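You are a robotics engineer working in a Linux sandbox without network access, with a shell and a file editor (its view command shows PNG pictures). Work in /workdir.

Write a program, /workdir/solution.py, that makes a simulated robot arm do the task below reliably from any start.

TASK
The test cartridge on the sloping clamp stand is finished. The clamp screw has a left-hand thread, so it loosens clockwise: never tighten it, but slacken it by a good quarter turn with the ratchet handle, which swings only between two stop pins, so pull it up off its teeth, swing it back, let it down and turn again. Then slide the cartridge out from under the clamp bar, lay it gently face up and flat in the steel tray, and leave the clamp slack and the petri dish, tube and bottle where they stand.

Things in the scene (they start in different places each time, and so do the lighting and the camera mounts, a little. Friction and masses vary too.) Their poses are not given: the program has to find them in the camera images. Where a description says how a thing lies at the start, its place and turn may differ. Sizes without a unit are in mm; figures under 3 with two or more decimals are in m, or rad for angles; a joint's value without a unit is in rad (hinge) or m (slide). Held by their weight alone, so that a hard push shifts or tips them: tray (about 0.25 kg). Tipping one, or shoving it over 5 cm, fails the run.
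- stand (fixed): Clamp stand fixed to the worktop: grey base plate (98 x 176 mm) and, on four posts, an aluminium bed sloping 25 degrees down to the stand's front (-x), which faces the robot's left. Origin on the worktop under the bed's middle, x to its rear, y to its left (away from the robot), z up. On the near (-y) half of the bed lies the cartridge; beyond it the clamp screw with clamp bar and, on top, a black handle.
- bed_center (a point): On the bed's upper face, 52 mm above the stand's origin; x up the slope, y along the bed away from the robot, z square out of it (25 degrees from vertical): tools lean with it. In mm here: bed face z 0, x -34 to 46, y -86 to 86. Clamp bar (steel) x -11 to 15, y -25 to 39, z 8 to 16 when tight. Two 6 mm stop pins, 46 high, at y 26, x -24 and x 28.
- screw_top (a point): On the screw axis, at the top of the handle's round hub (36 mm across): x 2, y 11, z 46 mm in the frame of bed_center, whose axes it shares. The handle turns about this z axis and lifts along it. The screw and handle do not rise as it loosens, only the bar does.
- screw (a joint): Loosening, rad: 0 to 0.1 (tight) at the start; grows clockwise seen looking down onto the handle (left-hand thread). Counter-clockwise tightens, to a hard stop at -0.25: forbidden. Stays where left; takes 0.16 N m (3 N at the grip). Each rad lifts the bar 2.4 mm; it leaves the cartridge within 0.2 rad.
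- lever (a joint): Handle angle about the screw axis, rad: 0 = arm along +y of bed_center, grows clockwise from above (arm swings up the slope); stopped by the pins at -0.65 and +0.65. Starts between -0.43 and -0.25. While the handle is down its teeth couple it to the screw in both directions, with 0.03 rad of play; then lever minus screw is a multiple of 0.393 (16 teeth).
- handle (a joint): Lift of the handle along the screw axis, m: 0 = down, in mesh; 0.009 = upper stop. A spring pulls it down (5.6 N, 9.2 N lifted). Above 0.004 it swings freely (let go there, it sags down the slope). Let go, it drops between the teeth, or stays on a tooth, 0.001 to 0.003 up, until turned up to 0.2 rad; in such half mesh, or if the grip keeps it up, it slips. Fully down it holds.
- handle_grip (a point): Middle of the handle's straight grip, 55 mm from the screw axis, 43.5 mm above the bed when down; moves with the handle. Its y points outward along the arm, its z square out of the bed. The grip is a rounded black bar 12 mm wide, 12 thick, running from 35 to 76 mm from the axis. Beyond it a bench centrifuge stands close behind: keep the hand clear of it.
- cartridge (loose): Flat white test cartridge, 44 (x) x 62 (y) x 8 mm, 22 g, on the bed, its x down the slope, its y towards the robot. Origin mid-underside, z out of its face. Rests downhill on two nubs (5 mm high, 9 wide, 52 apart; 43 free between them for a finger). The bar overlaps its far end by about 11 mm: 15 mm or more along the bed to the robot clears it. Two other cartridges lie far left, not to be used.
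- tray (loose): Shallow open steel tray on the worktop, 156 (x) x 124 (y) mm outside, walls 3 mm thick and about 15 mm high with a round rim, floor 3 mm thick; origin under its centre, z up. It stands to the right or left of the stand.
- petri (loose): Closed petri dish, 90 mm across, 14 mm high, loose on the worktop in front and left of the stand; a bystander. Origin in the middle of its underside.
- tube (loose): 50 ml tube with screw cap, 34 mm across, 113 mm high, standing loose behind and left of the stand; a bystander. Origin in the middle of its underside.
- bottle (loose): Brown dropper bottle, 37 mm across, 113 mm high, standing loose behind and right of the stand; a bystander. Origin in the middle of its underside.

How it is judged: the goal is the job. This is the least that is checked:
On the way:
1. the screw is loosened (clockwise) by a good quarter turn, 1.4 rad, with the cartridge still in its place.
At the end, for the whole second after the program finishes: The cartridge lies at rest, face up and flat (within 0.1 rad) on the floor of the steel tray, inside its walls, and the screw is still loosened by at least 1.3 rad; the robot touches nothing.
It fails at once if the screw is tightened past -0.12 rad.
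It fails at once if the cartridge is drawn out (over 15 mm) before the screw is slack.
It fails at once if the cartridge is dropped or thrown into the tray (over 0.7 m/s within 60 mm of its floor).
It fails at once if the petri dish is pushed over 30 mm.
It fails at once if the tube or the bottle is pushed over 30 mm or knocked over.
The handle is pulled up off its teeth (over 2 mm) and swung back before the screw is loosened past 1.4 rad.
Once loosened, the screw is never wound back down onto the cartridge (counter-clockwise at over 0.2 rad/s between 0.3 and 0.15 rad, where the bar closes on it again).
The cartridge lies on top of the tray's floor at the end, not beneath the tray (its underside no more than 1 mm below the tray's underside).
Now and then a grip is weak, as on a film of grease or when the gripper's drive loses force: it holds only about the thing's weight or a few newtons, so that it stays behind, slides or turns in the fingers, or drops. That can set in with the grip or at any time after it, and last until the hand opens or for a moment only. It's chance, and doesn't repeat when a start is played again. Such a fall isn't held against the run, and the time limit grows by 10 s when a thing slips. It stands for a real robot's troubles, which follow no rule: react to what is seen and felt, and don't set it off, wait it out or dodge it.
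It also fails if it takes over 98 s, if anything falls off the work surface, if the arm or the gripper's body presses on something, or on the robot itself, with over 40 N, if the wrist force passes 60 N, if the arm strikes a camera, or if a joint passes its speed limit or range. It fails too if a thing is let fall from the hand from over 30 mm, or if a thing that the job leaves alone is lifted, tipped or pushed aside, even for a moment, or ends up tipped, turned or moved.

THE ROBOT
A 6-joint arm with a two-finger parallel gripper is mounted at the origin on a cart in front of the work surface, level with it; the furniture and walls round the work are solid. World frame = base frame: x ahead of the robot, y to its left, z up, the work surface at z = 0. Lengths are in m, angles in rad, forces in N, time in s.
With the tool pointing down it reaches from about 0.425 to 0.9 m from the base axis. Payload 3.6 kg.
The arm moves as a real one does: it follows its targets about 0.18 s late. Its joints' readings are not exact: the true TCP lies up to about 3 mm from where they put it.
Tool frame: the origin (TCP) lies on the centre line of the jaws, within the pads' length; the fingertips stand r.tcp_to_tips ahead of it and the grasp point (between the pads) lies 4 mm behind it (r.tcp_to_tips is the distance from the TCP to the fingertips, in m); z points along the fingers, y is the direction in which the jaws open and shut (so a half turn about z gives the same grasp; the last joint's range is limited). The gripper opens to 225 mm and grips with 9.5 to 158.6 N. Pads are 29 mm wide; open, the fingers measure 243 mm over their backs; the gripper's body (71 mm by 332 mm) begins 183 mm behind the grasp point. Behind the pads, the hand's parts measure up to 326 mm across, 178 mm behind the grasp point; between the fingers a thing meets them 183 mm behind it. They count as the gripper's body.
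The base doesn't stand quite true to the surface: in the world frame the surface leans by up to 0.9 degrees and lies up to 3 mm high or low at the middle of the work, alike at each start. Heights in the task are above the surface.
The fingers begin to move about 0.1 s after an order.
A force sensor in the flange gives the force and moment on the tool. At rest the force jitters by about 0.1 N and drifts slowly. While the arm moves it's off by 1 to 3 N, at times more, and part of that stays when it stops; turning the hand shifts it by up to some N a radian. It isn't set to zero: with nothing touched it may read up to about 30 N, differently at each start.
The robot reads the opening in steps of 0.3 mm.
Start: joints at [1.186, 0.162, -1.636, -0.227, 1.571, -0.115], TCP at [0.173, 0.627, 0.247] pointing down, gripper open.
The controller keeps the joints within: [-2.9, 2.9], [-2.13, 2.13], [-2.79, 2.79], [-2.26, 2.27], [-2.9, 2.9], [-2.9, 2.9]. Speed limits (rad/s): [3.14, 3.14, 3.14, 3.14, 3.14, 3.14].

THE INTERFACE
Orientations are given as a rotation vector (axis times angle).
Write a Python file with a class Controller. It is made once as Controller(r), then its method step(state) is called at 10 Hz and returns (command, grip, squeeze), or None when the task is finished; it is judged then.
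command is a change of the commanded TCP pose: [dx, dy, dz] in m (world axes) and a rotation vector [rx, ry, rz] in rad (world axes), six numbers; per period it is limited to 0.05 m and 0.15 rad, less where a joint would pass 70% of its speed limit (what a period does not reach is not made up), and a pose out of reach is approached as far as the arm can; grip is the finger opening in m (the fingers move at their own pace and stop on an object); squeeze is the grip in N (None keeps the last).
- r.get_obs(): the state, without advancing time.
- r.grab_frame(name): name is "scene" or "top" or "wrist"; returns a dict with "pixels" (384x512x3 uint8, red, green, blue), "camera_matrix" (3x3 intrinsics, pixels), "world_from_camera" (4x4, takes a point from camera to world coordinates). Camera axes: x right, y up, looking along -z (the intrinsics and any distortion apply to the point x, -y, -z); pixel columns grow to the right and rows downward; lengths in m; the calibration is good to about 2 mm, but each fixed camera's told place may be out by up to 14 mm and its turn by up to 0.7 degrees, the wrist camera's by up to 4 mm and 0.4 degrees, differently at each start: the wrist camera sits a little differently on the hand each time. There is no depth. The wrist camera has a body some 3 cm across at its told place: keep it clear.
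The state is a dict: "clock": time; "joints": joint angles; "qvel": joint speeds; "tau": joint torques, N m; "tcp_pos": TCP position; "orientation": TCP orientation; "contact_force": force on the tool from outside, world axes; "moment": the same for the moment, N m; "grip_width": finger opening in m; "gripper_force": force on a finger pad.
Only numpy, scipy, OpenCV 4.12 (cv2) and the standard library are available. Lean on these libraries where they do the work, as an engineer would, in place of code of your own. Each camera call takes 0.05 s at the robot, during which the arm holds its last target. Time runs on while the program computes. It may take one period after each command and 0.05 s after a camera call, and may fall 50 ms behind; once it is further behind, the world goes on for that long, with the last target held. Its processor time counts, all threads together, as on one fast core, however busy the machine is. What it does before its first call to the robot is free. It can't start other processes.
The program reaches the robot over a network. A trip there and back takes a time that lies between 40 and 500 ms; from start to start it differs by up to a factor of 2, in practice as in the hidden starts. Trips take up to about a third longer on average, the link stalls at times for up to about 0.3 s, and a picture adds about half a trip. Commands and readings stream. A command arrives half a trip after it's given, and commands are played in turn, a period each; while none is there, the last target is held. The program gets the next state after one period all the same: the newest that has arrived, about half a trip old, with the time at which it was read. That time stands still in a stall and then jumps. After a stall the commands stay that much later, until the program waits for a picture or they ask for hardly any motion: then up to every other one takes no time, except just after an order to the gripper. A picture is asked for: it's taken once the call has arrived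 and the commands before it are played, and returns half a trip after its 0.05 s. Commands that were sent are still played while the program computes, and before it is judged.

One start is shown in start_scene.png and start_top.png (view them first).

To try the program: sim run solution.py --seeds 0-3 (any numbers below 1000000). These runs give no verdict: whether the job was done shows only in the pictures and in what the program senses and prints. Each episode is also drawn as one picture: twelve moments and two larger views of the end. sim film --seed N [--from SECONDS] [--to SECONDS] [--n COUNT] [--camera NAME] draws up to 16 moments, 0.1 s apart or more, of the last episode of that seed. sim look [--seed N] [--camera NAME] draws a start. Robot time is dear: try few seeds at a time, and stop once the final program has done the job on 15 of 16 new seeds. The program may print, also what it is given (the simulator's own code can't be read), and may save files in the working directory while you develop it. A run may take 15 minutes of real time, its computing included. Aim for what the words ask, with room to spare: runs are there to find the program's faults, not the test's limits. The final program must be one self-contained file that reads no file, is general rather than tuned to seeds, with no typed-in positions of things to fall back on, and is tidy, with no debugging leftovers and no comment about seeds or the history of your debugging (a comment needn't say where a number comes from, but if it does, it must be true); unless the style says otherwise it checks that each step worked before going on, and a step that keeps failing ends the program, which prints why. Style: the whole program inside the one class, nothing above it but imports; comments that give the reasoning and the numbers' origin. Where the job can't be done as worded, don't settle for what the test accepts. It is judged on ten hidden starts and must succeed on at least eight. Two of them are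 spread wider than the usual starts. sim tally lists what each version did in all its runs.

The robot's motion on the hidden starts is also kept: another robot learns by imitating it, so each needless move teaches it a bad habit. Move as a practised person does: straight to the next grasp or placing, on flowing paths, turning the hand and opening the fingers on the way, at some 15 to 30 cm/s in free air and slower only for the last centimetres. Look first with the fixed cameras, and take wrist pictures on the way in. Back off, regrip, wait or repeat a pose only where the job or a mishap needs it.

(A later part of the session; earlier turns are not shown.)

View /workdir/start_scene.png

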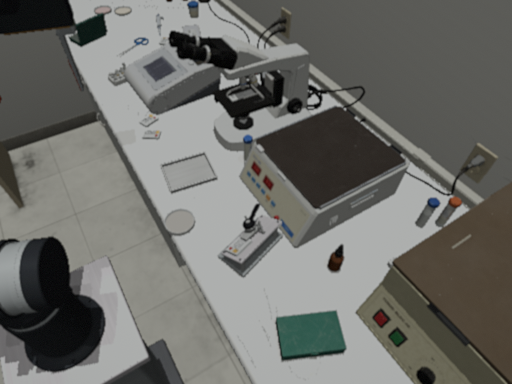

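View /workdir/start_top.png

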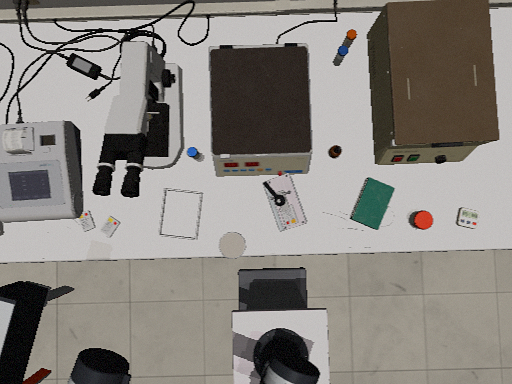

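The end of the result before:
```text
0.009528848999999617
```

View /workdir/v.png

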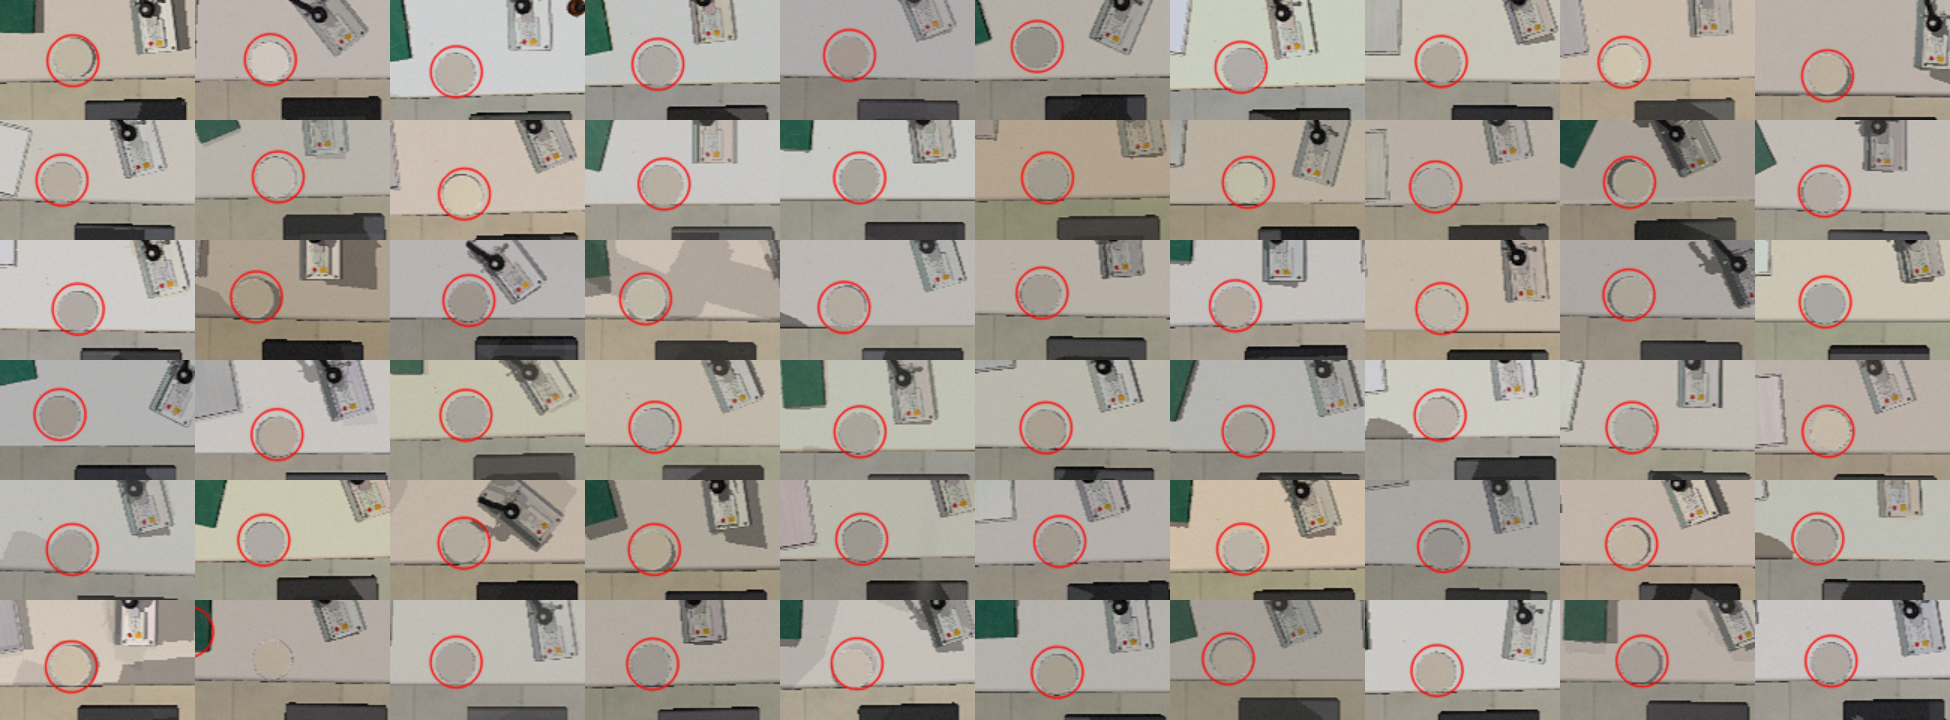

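```bash
cd /workdir && wc solution.py && cat solution.py | head -520
```

```bash
cd /workdir && cat dev.py inj.py; sim tally | tail -40
```

```text
  910  6295 51398 solution.py
import cv2
import numpy as np
from scipy.ndimage import map_coordinates
from scipy.optimize import least_squares
from scipy.spatial.transform import Rotation, Slerp


class Controller:
    """Slackens the clamp with the ratchet, draws the cartridge out and lays it in the tray.

    The job is a generator that yields one command a period. Poses are 4x4 matrices, in m.
    The arm is stiff (some 30 N/mm) and its readings come late, so heights are found by eye
    and the force sensor serves to check each step rather than to search for surfaces.
    """

    class Failed(Exception):
        """A step cannot be made to work; the text says why."""

    # The stand, in the frame of bed_center, from the task.
    SLOPE, BED_HEIGHT = np.radians(25), 0.052
    AXIS = np.array([0.002, 0.011, 0.0])
    HUB = np.array([0.002, 0.011, 0.046])
    LEVER_START = -0.34                     # middle of the range it starts in
    TOOTH, PLAY = 2 * np.pi / 16, 0.03
    SIZE = np.array([0.044, 0.062])         # the cartridge
    SEAT = np.array([0.002, -0.045, 0.0])   # the cartridge's place on the bed
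    TRAY_INSIDE, TRAY_FLOOR = np.array([0.075, 0.059]), 0.003     # half sizes; thickness
    # The worktop's rise per m along x and y, the same at each start; measured by touching down.
    WORKTOP_LEAN = np.array([-0.016, 0.001])
    # Measured in wrist pictures: three of the bed's bolts (the handle hides the fourth), and
    # the cartridge's red dot and orange patch, in axes that match the bed's when it is seated.
    BOLTS = ((-0.026, -0.078, 0.0005), (0.038, -0.078, 0.0005), (0.038, 0.078, 0.0005))
    DOT, PATCH = np.array([-0.0116, -0.0212, 0.008]), np.array([0.0083, -0.0208, 0.008])

    # The hand square to a face: fingers into it, jaws along its x, camera towards its y.
    SQUARE = np.array([[0, 1, 0, 0], [1, 0, 0, 0], [0, 0, -1, 0], [0, 0, 0, 1.0]])
    PERIOD = 0.1
    FAST, TURN = 0.28, 1.2                  # m/s and rad/s in free air
    FOLD = 2.69                             # the elbow's bend, 0.1 rad short of its limit
    STROKE_END = 0.57                       # 0.08 rad short of the stop pin
    # Enough for the handle's 9 N spring, yet any misalignment slides in the pads long before
    # the wrist's 60 N limit.
    HANDLE_SQUEEZE, CARTRIDGE_SQUEEZE = 16.0, 12.0

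    def __init__(self, r):
        cv2.setNumThreads(1)
        self.r = r
        self.state = r.get_obs()
        self.target = self.hand()
        self.opening, self.squeeze = self.state["grip_width"], self.HANDLE_SQUEEZE
        self.job = self.run()

    def step(self, state):
        self.state = state
        try:
            return next(self.job, None)
        except self.Failed as reason:
            print("Giving up:", reason)
            return None

    def run(self):
        self.survey()
        lever = yield from self.look_at_stand()
        yield from self.slacken(lever)
        yield from self.transfer()

    # ------------------------------------------------------------------ geometry

    @staticmethod
    def pose(position=(0, 0, 0), rotvec=(0, 0, 0)):
        T = np.eye(4)
        T[:3, :3], T[:3, 3] = Rotation.from_rotvec(rotvec).as_matrix(), position
        return T

    @staticmethod
    def apply(T, points):
        return np.asarray(points) @ T[:3, :3].T + T[:3, 3]

    def shifted(self, T, offset):
        return self.pose(offset) @ T

    def hand(self):
        return self.pose(self.state["tcp_pos"], self.state["orientation"])

    @staticmethod
    def heading(hand):
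        return np.arctan2(hand[1, 0], hand[0, 0])

    def bed_pose(self, hub, yaw):
        """The bed whose hub's top is at `hub` and whose y axis points `yaw` from world x."""
        bed = self.pose(rotvec=(0, 0, yaw - np.pi / 2)) @ self.pose(rotvec=(0, -self.SLOPE, 0))
        return self.shifted(bed, hub - self.apply(bed, self.HUB))

    def worktop(self, point):
        """The worktop's height under a point, reckoned from the stand."""
        return self.bed[2, 3] - self.BED_HEIGHT + self.WORKTOP_LEAN @ (point[:2] - self.bed[:2, 3])

    @staticmethod
    def arm(T):
        """For one or many hand poses: how far the elbow is folded, and the last joint's angle
        were the hand upright and facing world x. Link lengths fitted to joint and TCP readings."""
        z = T[..., :3, 2]
        wrist = T[..., :3, 3] - 0.3798 * z
        reach = np.sqrt(wrist[..., 0] ** 2 + wrist[..., 1] ** 2 - 0.0748 ** 2)
        base = np.arctan2(wrist[..., 1], wrist[..., 0]) - np.arctan2(0.0748, reach)
        link = np.arctan2(z[..., 0] * np.cos(base) + z[..., 1] * np.sin(base), -z[..., 2])
        span = np.hypot(reach - 0.2409 * np.cos(link), wrist[..., 2] - 0.2799 - 0.2409 * np.sin(link))
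        elbow = np.arccos(np.clip((span ** 2 - 0.4294 ** 2 - 0.3445 ** 2) / (2 * 0.4294 * 0.3445), -1, 1))
        return elbow, base

    def within_reach(self, T):
        """Leans the hand away from the robot, about the jaws' axis, as far as it takes to keep
        the elbow from folding too far."""
        for lean in np.arange(0, 0.36, 0.02):
            if self.arm(T @ self.pose(rotvec=(0, -lean, 0)))[0] < self.FOLD:
                break
        return self.pose(rotvec=(0, -lean, 0))

    # ------------------------------------------------------------------ picture tools

    @staticmethod
    def project(frame, points):
        K, C = frame["camera_matrix"], frame["world_from_camera"]
        q = (points - C[:3, 3]) @ C[:3, :3]
        return np.stack([K[0, 2] - K[0, 0] * q[..., 0] / q[..., 2],
                         K[1, 2] + K[1, 1] * q[..., 1] / q[..., 2]], -1)

    def flatten(self, frame, plane, half, cell):
        """The picture redrawn on the xy plane of `plane`: a map with columns along x and rows
        along y, reaching `half` to either side, and the world position of each of its cells."""
        x, y = np.meshgrid(*[np.arange(-h, h, cell) for h in half])
        points = self.apply(plane, np.dstack([x, y, 0 * x]))
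        uv = self.project(frame, points).astype(np.float32)
        image = cv2.remap(frame["pixels"].astype(np.float32), uv, None, cv2.INTER_LINEAR,
                          borderMode=cv2.BORDER_REPLICATE)
        return image, points

    @staticmethod
    def balanced(image):
        """Colours relative to the white worktop or bed, which takes out the light's tint."""
        sample = image[::3, ::3].reshape(-1, 3)
        level = sample.sum(1)
        return image / np.median(sample[level >= np.percentile(level, 60)], axis=0)

    @staticmethod
    def blobs(mask, points, cell, least, most):
        """The world points of each of the mask's blobs of `least` to `most` mm2."""
        count, labels, stats, _ = cv2.connectedComponentsWithStats(mask.astype(np.uint8))
        area = stats[:, cv2.CC_STAT_AREA] * (cell * 1e3) ** 2
        return [points[labels == i] for i in range(1, count) if least < area[i] < most]

    def in_view(self, frame, points):
        """Which points a wrist picture shows clear of the fingers and the gripper's body."""
        if "hand" not in frame:
            return np.ones(points.shape[:-1], bool)
        to_hand = np.linalg.inv(frame["hand"])
        p, eye = self.apply(to_hand, points), self.apply(to_hand, frame["world_from_camera"][:3, 3])
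        # Where the line of sight crosses the plane of the fingertips.
        p = eye + (p - eye) * (self.r.tcp_to_tips - eye[2]) / (p[..., 2:] - eye[2])
        between = (np.abs(p[..., 1]) < frame["opening"] / 2 - 0.002) & (p[..., 0] > -0.055)
        return between | (p[..., 0] > 0.017)

    # Outlines are fitted as edge samples, one a row: the point, the direction in which a
    # channel falls off there, and the channel (0 brightness, 1 redness, 2 orangeness).

    @staticmethod
    def circle(centre, radius, sign, channel, angles=np.arange(16) * np.pi / 8):
        out = np.c_[np.cos(angles), np.sin(angles), 0 * angles]
        return np.c_[centre + radius * out, sign * out, np.full(len(out), channel)]

    @staticmethod
    def line(a, b, falls, channel, count=8):
        return np.c_[np.linspace(a, b, count + 2)[1:-1], np.tile([*falls, channel], (count, 1))]

    def rectangle(self, centre, half, channel, count):
        x, y = np.eye(3)[:2] * np.reshape(half, (2, 1))
        return np.vstack([self.line(centre + out - side, centre + out + side, np.sign(out), channel, count)
                          for out, side in ((x, y), (-x, y), (y, x), (-y, x))])

    def moved(self, T, edges):
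        return np.c_[self.apply(T, edges[:, :3]), edges[:, 3:6] @ T[:3, :3].T, edges[:, 6]]

    def find_edges(self, frame, edges, reach):
        """Seeks each sample's edge within `reach` pixels along its normal. Returns the pixels
        found, the normals, and which samples showed an edge."""
        uv = self.project(frame, edges[:, :3])
        normal = self.project(frame, edges[:, :3] + 1e-4 * edges[:, 3:6]) - uv
        normal /= np.linalg.norm(normal, axis=1, keepdims=True)
        offset = np.arange(-reach - 0.75, reach + 0.76, 0.25)
        rays = uv[:, None] + offset[:, None] * normal[:, None]
        rgb = np.stack([map_coordinates(frame["pixels"][..., c], [rays[..., 1], rays[..., 0]],
                                        output=float, order=1, mode="nearest")
                        for c in range(3)], -1)
        mix = np.array([[1 / 3, 1 / 3, 1 / 3], [1, -0.5, -0.5], [1, 0, -1]])
        value = np.einsum("nsc,nc->ns", rgb, mix[edges[:, 6].astype(int)])
        fall, offset = value[:, :-6] - value[:, 6:], offset[3:-3]
        contrast = fall.max(1)
        weight = np.clip(fall - 0.5 * contrast[:, None], 0, None)
        weight *= np.abs(offset - offset[fall.argmax(1), None]) <= 1.5
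        shift = weight @ offset / (weight.sum(1) + 1e-9)
        return uv + shift[:, None] * normal, normal, (contrast > 12) & self.in_view(frame, edges[:, :3])

    def fit(self, frames, model, spread, reaches):
        """Fits model(x), a set of edge samples, to the pictures; x is expected within `spread`
        of zero. Returns x and which samples lie within 0.8 pixels of an edge in each picture."""
        spread = np.array(spread)
        x = np.zeros(len(spread))

        def misses(x):
            points = model(x * spread)[:, :3]
            return np.array([((self.project(frame, points) - uv) * normal).sum(1) * seen
                             for frame, (uv, normal, seen) in zip(frames, found)])

        def residuals(x):
            # A Cauchy loss on the edges alone: shadows lead some of them astray.
            miss = misses(x).ravel() / (reach / 4)
            return np.r_[np.sign(miss) * np.sqrt(np.log1p(miss ** 2)), x]

        for reach in reaches:
            found = [self.find_edges(frame, model(x * spread), reach) for frame in frames]
            x = least_squares(residuals, x, max_nfev=8, ftol=1e-3).x
        return x * spread, (np.abs(misses(x)) < 0.8) & [seen for _, _, seen in found]

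    def wrist_picture(self):
        frame = dict(self.r.grab_frame("wrist"))
        self.state = self.r.get_obs()
        told = frame["world_from_camera"]
        frame.update(hand=told @ np.linalg.inv(self.told_mount), opening=self.opening,
                     world_from_camera=told @ self.mount_error)
        return frame

    # ------------------------------------------------------------------ finding things

    def calibrate_mount(self, frame):
        """Corrects the wrist camera's told pose by the red pads, whose place is known. Their
        red part, as measured in the pictures, is 26 x 100 x 2.8 mm."""
        hand, told = self.hand(), frame["world_from_camera"]
        self.told_mount = np.linalg.inv(hand) @ told
        x, tip = 0.0129, self.r.tcp_to_tips
        top, pads = tip - 0.1002, []
        for side in (-1, 1):
            face = side * self.state["grip_width"] / 2
            back = face + side * 0.0028
            pads += [self.line((x, back, tip), (x, back, top), (1, 0, 0), 1, 16),
                     self.line((-x, face, tip), (-x, face, top), (-1, 0, 0), 1, 16),
                     self.line((x, back, top), (-x, back, top), (0, side, 0), 1, 12),
                     self.line((x, face, tip), (-x, face, tip), (0, -side, 0), 1, 12)]
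        pads = self.moved(np.linalg.inv(self.told_mount), np.vstack(pads))
        x, good = self.fit([frame], lambda x: self.moved(told @ self.pose(x[:3], x[3:]), pads),
                           [0.003] * 3 + [0.005] * 3, (7, 4, 2, 1.5))
        if good.mean() < 0.6:
            raise self.Failed("the finger pads are not where the wrist camera should see them")
        self.mount_error = np.linalg.inv(self.pose(x[:3], x[3:]))

    def find_handle(self, frame, plane, half, cell, angles):
        """Matches the handle's black keyhole outline. Returns the hub and the arm's angle from
        the plane's x axis."""
        image, points = self.flatten(frame, plane, half, cell)
        image = np.log(image.mean(2) + 20)
        n = int(0.09 / cell)
        x, y = np.meshgrid(*[np.arange(-n, n + 1) * cell] * 2)
        radius = np.hypot(x, y)
        best, found = 0.5, None
        for angle in angles:
            u, v = x * np.cos(angle) + y * np.sin(angle), y * np.cos(angle) - x * np.sin(angle)
            outside = np.minimum(radius - 0.018, np.hypot(v, u - u.clip(0, 0.07)) - 0.006)
            shape = np.clip(np.maximum(outside, 0.006 - radius) / 0.004, -0.5, 0.5)
            mask = outside < 0.009
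            weight = mask / mask.sum()
            mean, square = cv2.filter2D(image, -1, weight), cv2.filter2D(image ** 2, -1, weight)
            # A normalised correlation; the 0.03 keeps faint marks on blank ground from scoring.
            score = cv2.filter2D(image, -1, weight * (shape - shape[mask].mean()) / shape[mask].std())
            score /= np.sqrt(np.maximum(square - mean ** 2, 0) + 0.03)
            if score.max() > best:
                best, found = score.max(), (points.reshape(-1, 3)[score.argmax()], angle)
        if found is None:
            raise self.Failed("the clamp's handle is not to be seen")
        return found

    def find_tray(self, frame, plane, half, cell, angles):
        """Matches the tray's rim: four thin lines round a plain, pale floor. Returns its centre
        and the angle of its length from the plane's x axis."""
        image, points = self.flatten(frame, plane, half, cell)
        colour = self.balanced(image)
        grey = cv2.GaussianBlur(np.log(colour.mean(2) + 0.05), (0, 0), 0.0016 / cell)
        gy, gx = np.gradient(grey, cell * 15)   # 1 at 1.5 cm for an e-fold change: a clear line
        coloured = np.ptp(colour, axis=2) > 0.3 * colour.max(2)
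        busy = ((np.hypot(gx, gy) > 1) | coloured | (colour.max(2) < 0.3)).astype(np.float32)
        n = int(0.104 / cell)
        x, y = np.meshgrid(*[np.arange(-n, n + 1) * cell] * 2)

        def average(values, mask):
            return cv2.filter2D(values, -1, mask / mask.sum(), borderType=cv2.BORDER_CONSTANT)

        best, found = 0.35, None
        for angle in angles:
            c, s = np.float32(np.cos(angle)), np.float32(np.sin(angle))
            u, v = np.abs(x * c + y * s), np.abs(y * c - x * s)
            lengthwise = np.abs(gx * c + gy * s) - np.abs(gy * c - gx * s)
            ends = average(lengthwise.clip(0, 1), (np.abs(u - 0.076) < 0.004) & (v < 0.056))
            sides = average((-lengthwise).clip(0, 1), (np.abs(v - 0.060) < 0.004) & (u < 0.072))
            score = np.sqrt((ends * sides).clip(0)) - 0.6 * average(busy, (u < 0.064) & (v < 0.048))
            if score.max() > best:
                best, found = score.max(), (points.reshape(-1, 3)[score.argmax()], angle)
        if found is None:
            raise self.Failed("the tray is not to be seen")
        return found

    def find_cartridges(self, frame, plane, half):
        """Poses of the face-up cartridges that lie on `plane`, nearest its origin first: each
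        shows a red dot (9 mm) and an orange patch (15 x 11 mm), 20 mm apart."""
        cell = 0.001
        image, points = self.flatten(frame, plane @ self.pose((0, 0, self.DOT[2])), half, cell)
        colour = self.balanced(image)
        red, green, blue = np.moveaxis(colour / (colour.sum(2, keepdims=True) + 0.05), 2, 0)
        clear = self.in_view(frame, points)
        local = self.apply(np.linalg.inv(plane), points)
        dots = self.blobs(clear & (red - green > 0.18) & (green - blue < 0.06), local, cell, 20, 140)
        # In glare the patch turns yellow, in shadow brown.
        orange = (red + green - 2 * blue > 0.2) & (green - blue > 0.06) & (red > green - 0.03)
        patches = self.blobs(clear & orange, local, cell, 60, 300)
        found = []
        for dot, patch in [(d.mean(0), p.mean(0)) for d in dots for p in patches]:
            seen, known = patch - dot, self.PATCH - self.DOT
            if abs(np.linalg.norm(seen) - np.linalg.norm(known)) < 0.005:
                turn = self.pose(rotvec=(0, 0, np.arctan2(seen[1], seen[0]) - np.arctan2(known[1], known[0])))
                found.append(self.shifted(turn, (dot + patch) / 2 - self.apply(turn, (self.DOT + self.PATCH) / 2)))
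        return [plane @ T for T in sorted(found, key=lambda T: np.linalg.norm(T[:2, 3]))]

    def cartridge_edges(self):
        return np.vstack([self.circle(self.DOT, 0.0045, 1, 1),
                          self.rectangle(self.PATCH, (0.0077, 0.0056), 2, 6)])

    def survey(self):
        """First look: the stand, the tray and what stands in the way, from the top camera."""
        self.top = self.r.grab_frame("top")
        self.first_view = self.r.grab_frame("wrist")
        self.calibrate_mount(self.first_view)
        # The search covers the worktop within the arm's reach.
        hub_height = self.BED_HEIGHT + self.HUB[2] * np.cos(self.SLOPE)
        hub, angle = self.find_handle(self.top, self.pose((0.6, 0, hub_height)), (0.25, 0.45),
                                      0.003, np.arange(-0.8, 1.7, 0.1))
        self.bed = self.bed_pose(hub, angle + self.LEVER_START)
        rim = 0.012
        centre, angle = self.find_tray(self.top, self.pose((0.57, 0.05, rim)), (0.27, 0.6),
                                       0.003, np.arange(-1.6, 1.55, 0.1))
        centre, angle = self.find_tray(self.top, self.pose(centre), (0.12, 0.12),
                                       0.0015, angle + np.arange(-0.08, 0.09, 0.02))
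        self.tray = self.pose(centre - (0, 0, rim), (0, 0, angle))
        self.eyepieces, self.bottles = self.find_eyepieces(), self.find_bottles()

    def find_eyepieces(self):
        """The microscope's black eyepieces overhang the worktop left of the stand at the height
        of the wrist (0.4 m, by triangulation). Returns their front right corner, if seen."""
        cell = 0.003
        image, points = self.flatten(self.top, self.pose((*self.bed[:2, 3] + (0.05, 0.4), 0.4)),
                                     (0.15, 0.26), cell)
        colour = self.balanced(cv2.blur(image, (3, 3)))
        black = (colour.max(2) < 0.45) & (np.ptp(colour, axis=2) < 0.09)
        black = cv2.morphologyEx(black.astype(np.uint8), cv2.MORPH_OPEN, np.ones((7, 7)))
        # What runs out of the map on the right is the centrifuge's lid. Of the rest the largest
        # part is the microscope's head and stage; the right eyepiece juts out in front of it.
        parts = [p for p in self.blobs(black, points, cell, 1200, np.inf)
                 if p[:, 1].min() > points[..., 1].min()]
        if not parts:
            return None
        right = max(parts, key=len)[:, 1].min()
        tip = np.vstack(parts)
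        tip = tip[np.abs(tip[:, 1] - right - 0.04) < 0.05]
        return tip[tip[:, 0] < tip[:, 0].min() + 0.05].min(0)

    def find_bottles(self):
        """Places of things like the brown bottle or the tube's blue cap, to be flown over."""
        cell = 0.003
        image, points = self.flatten(self.top, self.pose((*self.bed[:2, 3], 0.08)), (0.2, 0.45), cell)
        red, green, blue = np.moveaxis(self.balanced(cv2.blur(image, (2, 2))), 2, 0)
        mask = ((green < 0.45) & (green < red + 0.03)) | ((blue > 1.4 * red + 0.1) & (blue > 1.2 * green))
        mask = cv2.morphologyEx(mask.astype(np.uint8), cv2.MORPH_OPEN, np.ones((6, 6)))
        found = [p.mean(0) for p in self.blobs(mask, np.dstack([points, red - blue]), cell, 400, 3000)]
        return [p[:3] for p in found if abs(p[3]) > 0.03]      # plain black is the handle

    def measure_stand(self, frame):
        """Fits the bed, the lever's angle and the cartridge to a wrist picture."""
        plane = self.bed @ self.pose(self.HUB - (0, 0, 0.005))
        hub, angle = self.find_handle(frame, plane, (0.09, 0.12), 0.0015,
                                      np.pi / 2 - self.LEVER_START + np.arange(-0.24, 0.25, 0.04))
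        bed = self.shifted(self.bed, hub - plane[:3, 3])
        seated = self.find_cartridges(frame, bed @ self.pose(self.SEAT), (0.05, 0.06))
        if not seated:
            return None
        # The line from the cartridge's marks to the hub gives the stand's heading.
        marks = (self.DOT + self.PATCH) / 2
        seen = self.AXIS - self.apply(np.linalg.inv(bed) @ seated[0], marks)
        known = self.AXIS - self.SEAT - marks
        turn = np.arctan2(seen[1], seen[0]) - np.arctan2(known[1], known[0])
        heading = bed[:3, :3] @ (-np.sin(turn), np.cos(turn), 0)
        bed = self.bed_pose(self.apply(bed, self.HUB), np.arctan2(heading[1], heading[0]))
        lever = np.pi / 2 - angle + turn

        bolts = np.vstack([self.circle(bolt, 0.0034, -1, 0) for bolt in self.BOLTS])
        handle = np.vstack([self.circle((0, 0, 0.047), 0.0059, 1, 0),
                            self.circle((0, 0, 0.038), 0.0176, -1, 0, np.linspace(2.2, 7.2, 24))]
                           + [self.line((x, 0.035, 0.0435), (x, 0.072, 0.0435), (-np.sign(x), 0, 0), 0, 14)
                              for x in (-0.0059, 0.0059)])
        cartridge = self.cartridge_edges()

        def poses(x):
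            B = self.shifted(self.pose(rotvec=x[3:6]) @ self.pose(-bed[:3, 3]) @ bed, bed[:3, 3] + x[:3])
            return B, B @ self.pose(self.AXIS, (0, 0, -lever - x[6])), \
                B @ self.pose(self.SEAT + (x[7], x[8], 0), (0, 0, x[9]))

        def model(x):
            return np.vstack([self.moved(T, e) for T, e in zip(poses(x), (bolts, handle, cartridge))])

        # The stand is level within a degree, and the nubs fix the cartridge across the bed.
        x, good = self.fit([frame], model, [0.01, 0.01, 0.006, 0.008, 0.008, 0.1, 0.1, 0.0005, 0.003, 0.01],
                           (4, 3, 2, 1.5))
        shares = [part.mean() for part in np.split(good[0], [len(bolts), len(bolts) + len(handle)])]
        bed, _, seated = poses(x)
        return bed, lever + x[6], seated, shares

    # ------------------------------------------------------------------ moving

    def command(self, T):
        turn = Rotation.from_matrix(T[:3, :3] @ self.target[:3, :3].T).as_rotvec()
        change = np.r_[T[:3, 3] - self.target[:3, 3], turn]
        self.target = T
        return change, self.opening, self.squeeze

    def path(self, start, legs):
        """Poses, one a period, along legs of (pose, speed). Averaging over 0.4 s rounds the
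        corners and eases the ends."""
        poses = np.array([start] + [T for T, _ in legs])
        turns = Rotation.from_matrix(poses[:, :3, :3])
        lengths = np.linalg.norm(np.diff(poses[:, :3, 3], axis=0), axis=1)
        durations = np.maximum(lengths / [speed for _, speed in legs],
                               (turns[1:] * turns[:-1].inv()).magnitude() / self.TURN)
        times = np.r_[0, np.cumsum(durations + 1e-6)]
        count = int(np.ceil(times[-1] / self.PERIOD))
        t = np.clip(np.arange(-2, count + 4) / count, 0, 1) * times[-1]
        raw = np.c_[np.transpose([np.interp(t, times, p) for p in poses[:, :3, 3].T]),
                    Slerp(times, turns)(t).as_matrix().reshape(-1, 9)]
        smooth = (raw[:-3] + 2 * raw[1:-2] + 2 * raw[2:-1] + raw[3:]) / 6
        return [self.pose(row[:3], Rotation.from_matrix(row[3:].reshape(3, 3)).as_rotvec()) for row in smooth]

    def move(self, legs, alarm=lambda: False):
        """Follows the legs; returns False if `alarm` cut the move short."""
        for T in self.path(self.target, legs):
            yield self.command(T)
            if alarm():
                return False
        return True

    def wait(self, done, patience=2.5):
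        """Holds still until `done`; returns False if that does not come to pass."""
        for _ in range(round(patience / self.PERIOD)):
            if done():
                return True
            yield self.command(self.target)
        return done()

    def arrived(self):
        return np.linalg.norm(self.state["tcp_pos"] - self.target[:3, 3]) < 0.0025

    def close(self, squeeze):
        """Shuts the fingers and returns the width at which they came to rest."""
        before, widths = self.opening, {}
        self.opening, self.squeeze = 0.0, squeeze

        def resting():
            widths[self.state["clock"]] = self.state["grip_width"]
            last = list(widths.values())[-2:]
            still = len(last) == 2 and np.ptp(last) < 0.0004 and last[1] < before - 0.001
            return still or self.state["gripper_force"] > 0.8 * squeeze

        yield from self.wait(resting)
        return self.state["grip_width"]

    def release(self, opening):
        held = self.state["grip_width"]
        self.opening = opening
        yield self.command(self.target)
        yield from self.wait(lambda: self.state["grip_width"] > min(held + 0.002, opening - 0.001))

    # ------------------------------------------------------------------ the clamp

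    def look_at_stand(self):
        """Flies to 0.1 m over the bed, with the fingers apart enough to see the stand between
        them, and measures it. Returns the lever's angle."""
        rough_hub = self.apply(self.bed, self.HUB)
        self.opening = 0.13
        for _ in range(3):
            view = self.bed @ self.pose((0.002, -0.005, 0.1)) @ self.SQUARE
            view = view @ self.within_reach(view)
            legs = [(view, self.FAST)]
            yield from self.move(legs)
            yield self.command(self.target)
            found = self.measure_stand(self.wrist_picture())
            if found:
                self.bed, lever, self.cartridge, shares = found
                if min(shares) > 0.45:
                    break
        else:
            raise self.Failed("the stand cannot be made out in the wrist pictures")
        # The top camera's error at the stand holds nearly as well for all else that it saw.
        error = self.top_error = self.apply(self.bed, self.HUB) - rough_hub
        self.tray = self.shifted(self.tray, (*error[:2], self.worktop(self.tray[:3, 3])))
        self.bottles = [p + error for p in self.bottles]
        if self.eyepieces is not None:
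            self.eyepieces += error
        return lever

    def on_handle(self, lever, lift=0.0):
        """The hand on the grip, 53 mm from the axis: as far from the centrifuge as leaves the
        pads 6 mm from the stop pins. The fingertips reach 8 mm below the grip."""
        return (self.bed @ self.pose(self.AXIS, (0, 0, -lever)) @ self.pose((0, 0.053, 0.0375 + lift))
                @ self.SQUARE @ self.handle_lean)

    def handle_reading(self):
        """Where the hand is: its angle about the screw and its height over the bed."""
```

```text
"""Builds dev_run.py: solution.py plus logging."""
s=open('/workdir/solution.py').read()
s+='''

import pickle,os,time
Base=Controller
class Rec:
    def __init__(s,r,c): s.r=r; s.c=c; s.tcp_to_tips=r.tcp_to_tips
    def get_obs(s): return s.r.get_obs()
    def grab_frame(s,n):
        f=s.r.grab_frame(n); s.c.D['frames'].append((n,dict(f),s.c.state,s.c.opening)); s.c.save(); return f
class Controller(Base):
    def __init__(s,r):
        s.D=dict(frames=[],log=[],notes=[]); s.fn='/workdir/d/run_%d.pkl'%(time.time()*1000)
        Base.__init__(s,Rec(r,s)); print(s.fn)
    def save(s):
        for k in ('bed','tray','cartridge','mount_error','eyepieces','bottles'): s.D[k]=getattr(s,k,None)
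        pickle.dump(s.D,open(s.fn,'wb'))
    def note(s,w):
        s.D['notes'].append((len(s.D['log']),w)); print(round(s.state['clock'],1),w)
    def measure_stand(s,f):
        o=Base.measure_stand(s,f)
        if o: print('stand',o[0][:3,3].round(4),'yaw %.3f lever %.3f'%(np.arctan2(o[0][1,1],o[0][0,1]),o[1]),(np.linalg.inv(o[0])@o[2])[:2,3].round(4),np.round(o[3],2),'mount',s.mount_error[:3,3].round(4))
        return o
    def step(s,st):
        o=Base.step(s,st); s.D['log'].append((st,s.target,s.opening))
        if o is None or len(s.D['log'])%10==0: s.save()
        return o
'''
open('/workdir/dev_run.py','w').write(s)
import sys,subprocess
subprocess.run(['python3','dev.py'])
name,key,nth,delay,opening,dur=sys.argv[1:7]
s=open('dev_run.py').read()+'''
Logged=Controller
class Controller(Logged):
    left=0
    def step(s,st):
        hits=[i for i,w in s.D['notes'] if w.startswith(%r)]
        if len(hits)>=%s and len(s.D['log'])==hits[%s-1]+%s: s.left=%s; print(round(st['clock'],1),'INJECT')
        o=Logged.step(s,st)
        if o and s.left>0:
            s.left=s.left-1 if o[1]==0 else 0
            if o[1]==0: return o[0],%s,o[2]
        return o
'''%(key,nth,nth,delay,dur,opening)
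open('inj_%s.py'%name,'w').write(s)
versions 1-2: 2 runs
version 3, probe2.py: 1 runs, on seeds 0; peak wrist force 60 N, highest fall 0 mm, largest shift of a thing to be left alone 0 mm
version 4, probe2.py: 1 runs, on seeds 0; peak wrist force 29 N, highest fall 0 mm, largest shift of a thing to be left alone 0 mm
version 5, dev_run.py: 1 runs, on seeds 0; peak wrist force 32 N, highest fall 0 mm, largest shift of a thing to be left alone 0 mm
version 6, dev_run.py: 2 runs, on seeds 1-2; peak wrist force 26 N, highest fall 6 mm, largest shift of a thing to be left alone 0 mm
version 7, dev_run.py: 2 runs, on seeds 2-3; peak wrist force 29 N, highest fall 0 mm, largest shift of a thing to be left alone 0 mm
version 8, probe3.py: 1 runs, on seeds 0; peak wrist force 4 N, highest fall 0 mm, largest shift of a thing to be left alone 0 mm
version 9, dev_run.py: 4 runs, on seeds 4,26,28,44; peak wrist force 35 N, highest fall 0 mm, largest shift of a thing to be left alone 0 mm
version 10, dev_run.py: 8 runs, on seeds 5-12; peak wrist force 30 N, highest fall 0 mm, largest shift of a thing to be left alone 0 mm
version 11, inj_D.py: 1 runs, on seeds 9; peak wrist force 22 N, highest fall 0 mm, largest shift of a thing to be left alone 0 mm
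version 12, inj_B.py: 1 runs, on seeds 7; peak wrist force 25 N, highest fall 74 mm, largest shift of a thing to be left alone 0 mm
version 13, inj_A.py: 1 runs, on seeds 10; peak wrist force 24 N, highest fall 15 mm, largest shift of a thing to be left alone 52 mm
version 14, inj_C.py: 1 runs, on seeds 12; peak wrist force 20 N, highest fall 0 mm, largest shift of a thing to be left alone 0 mm
The program as it stands hasn't run.
```

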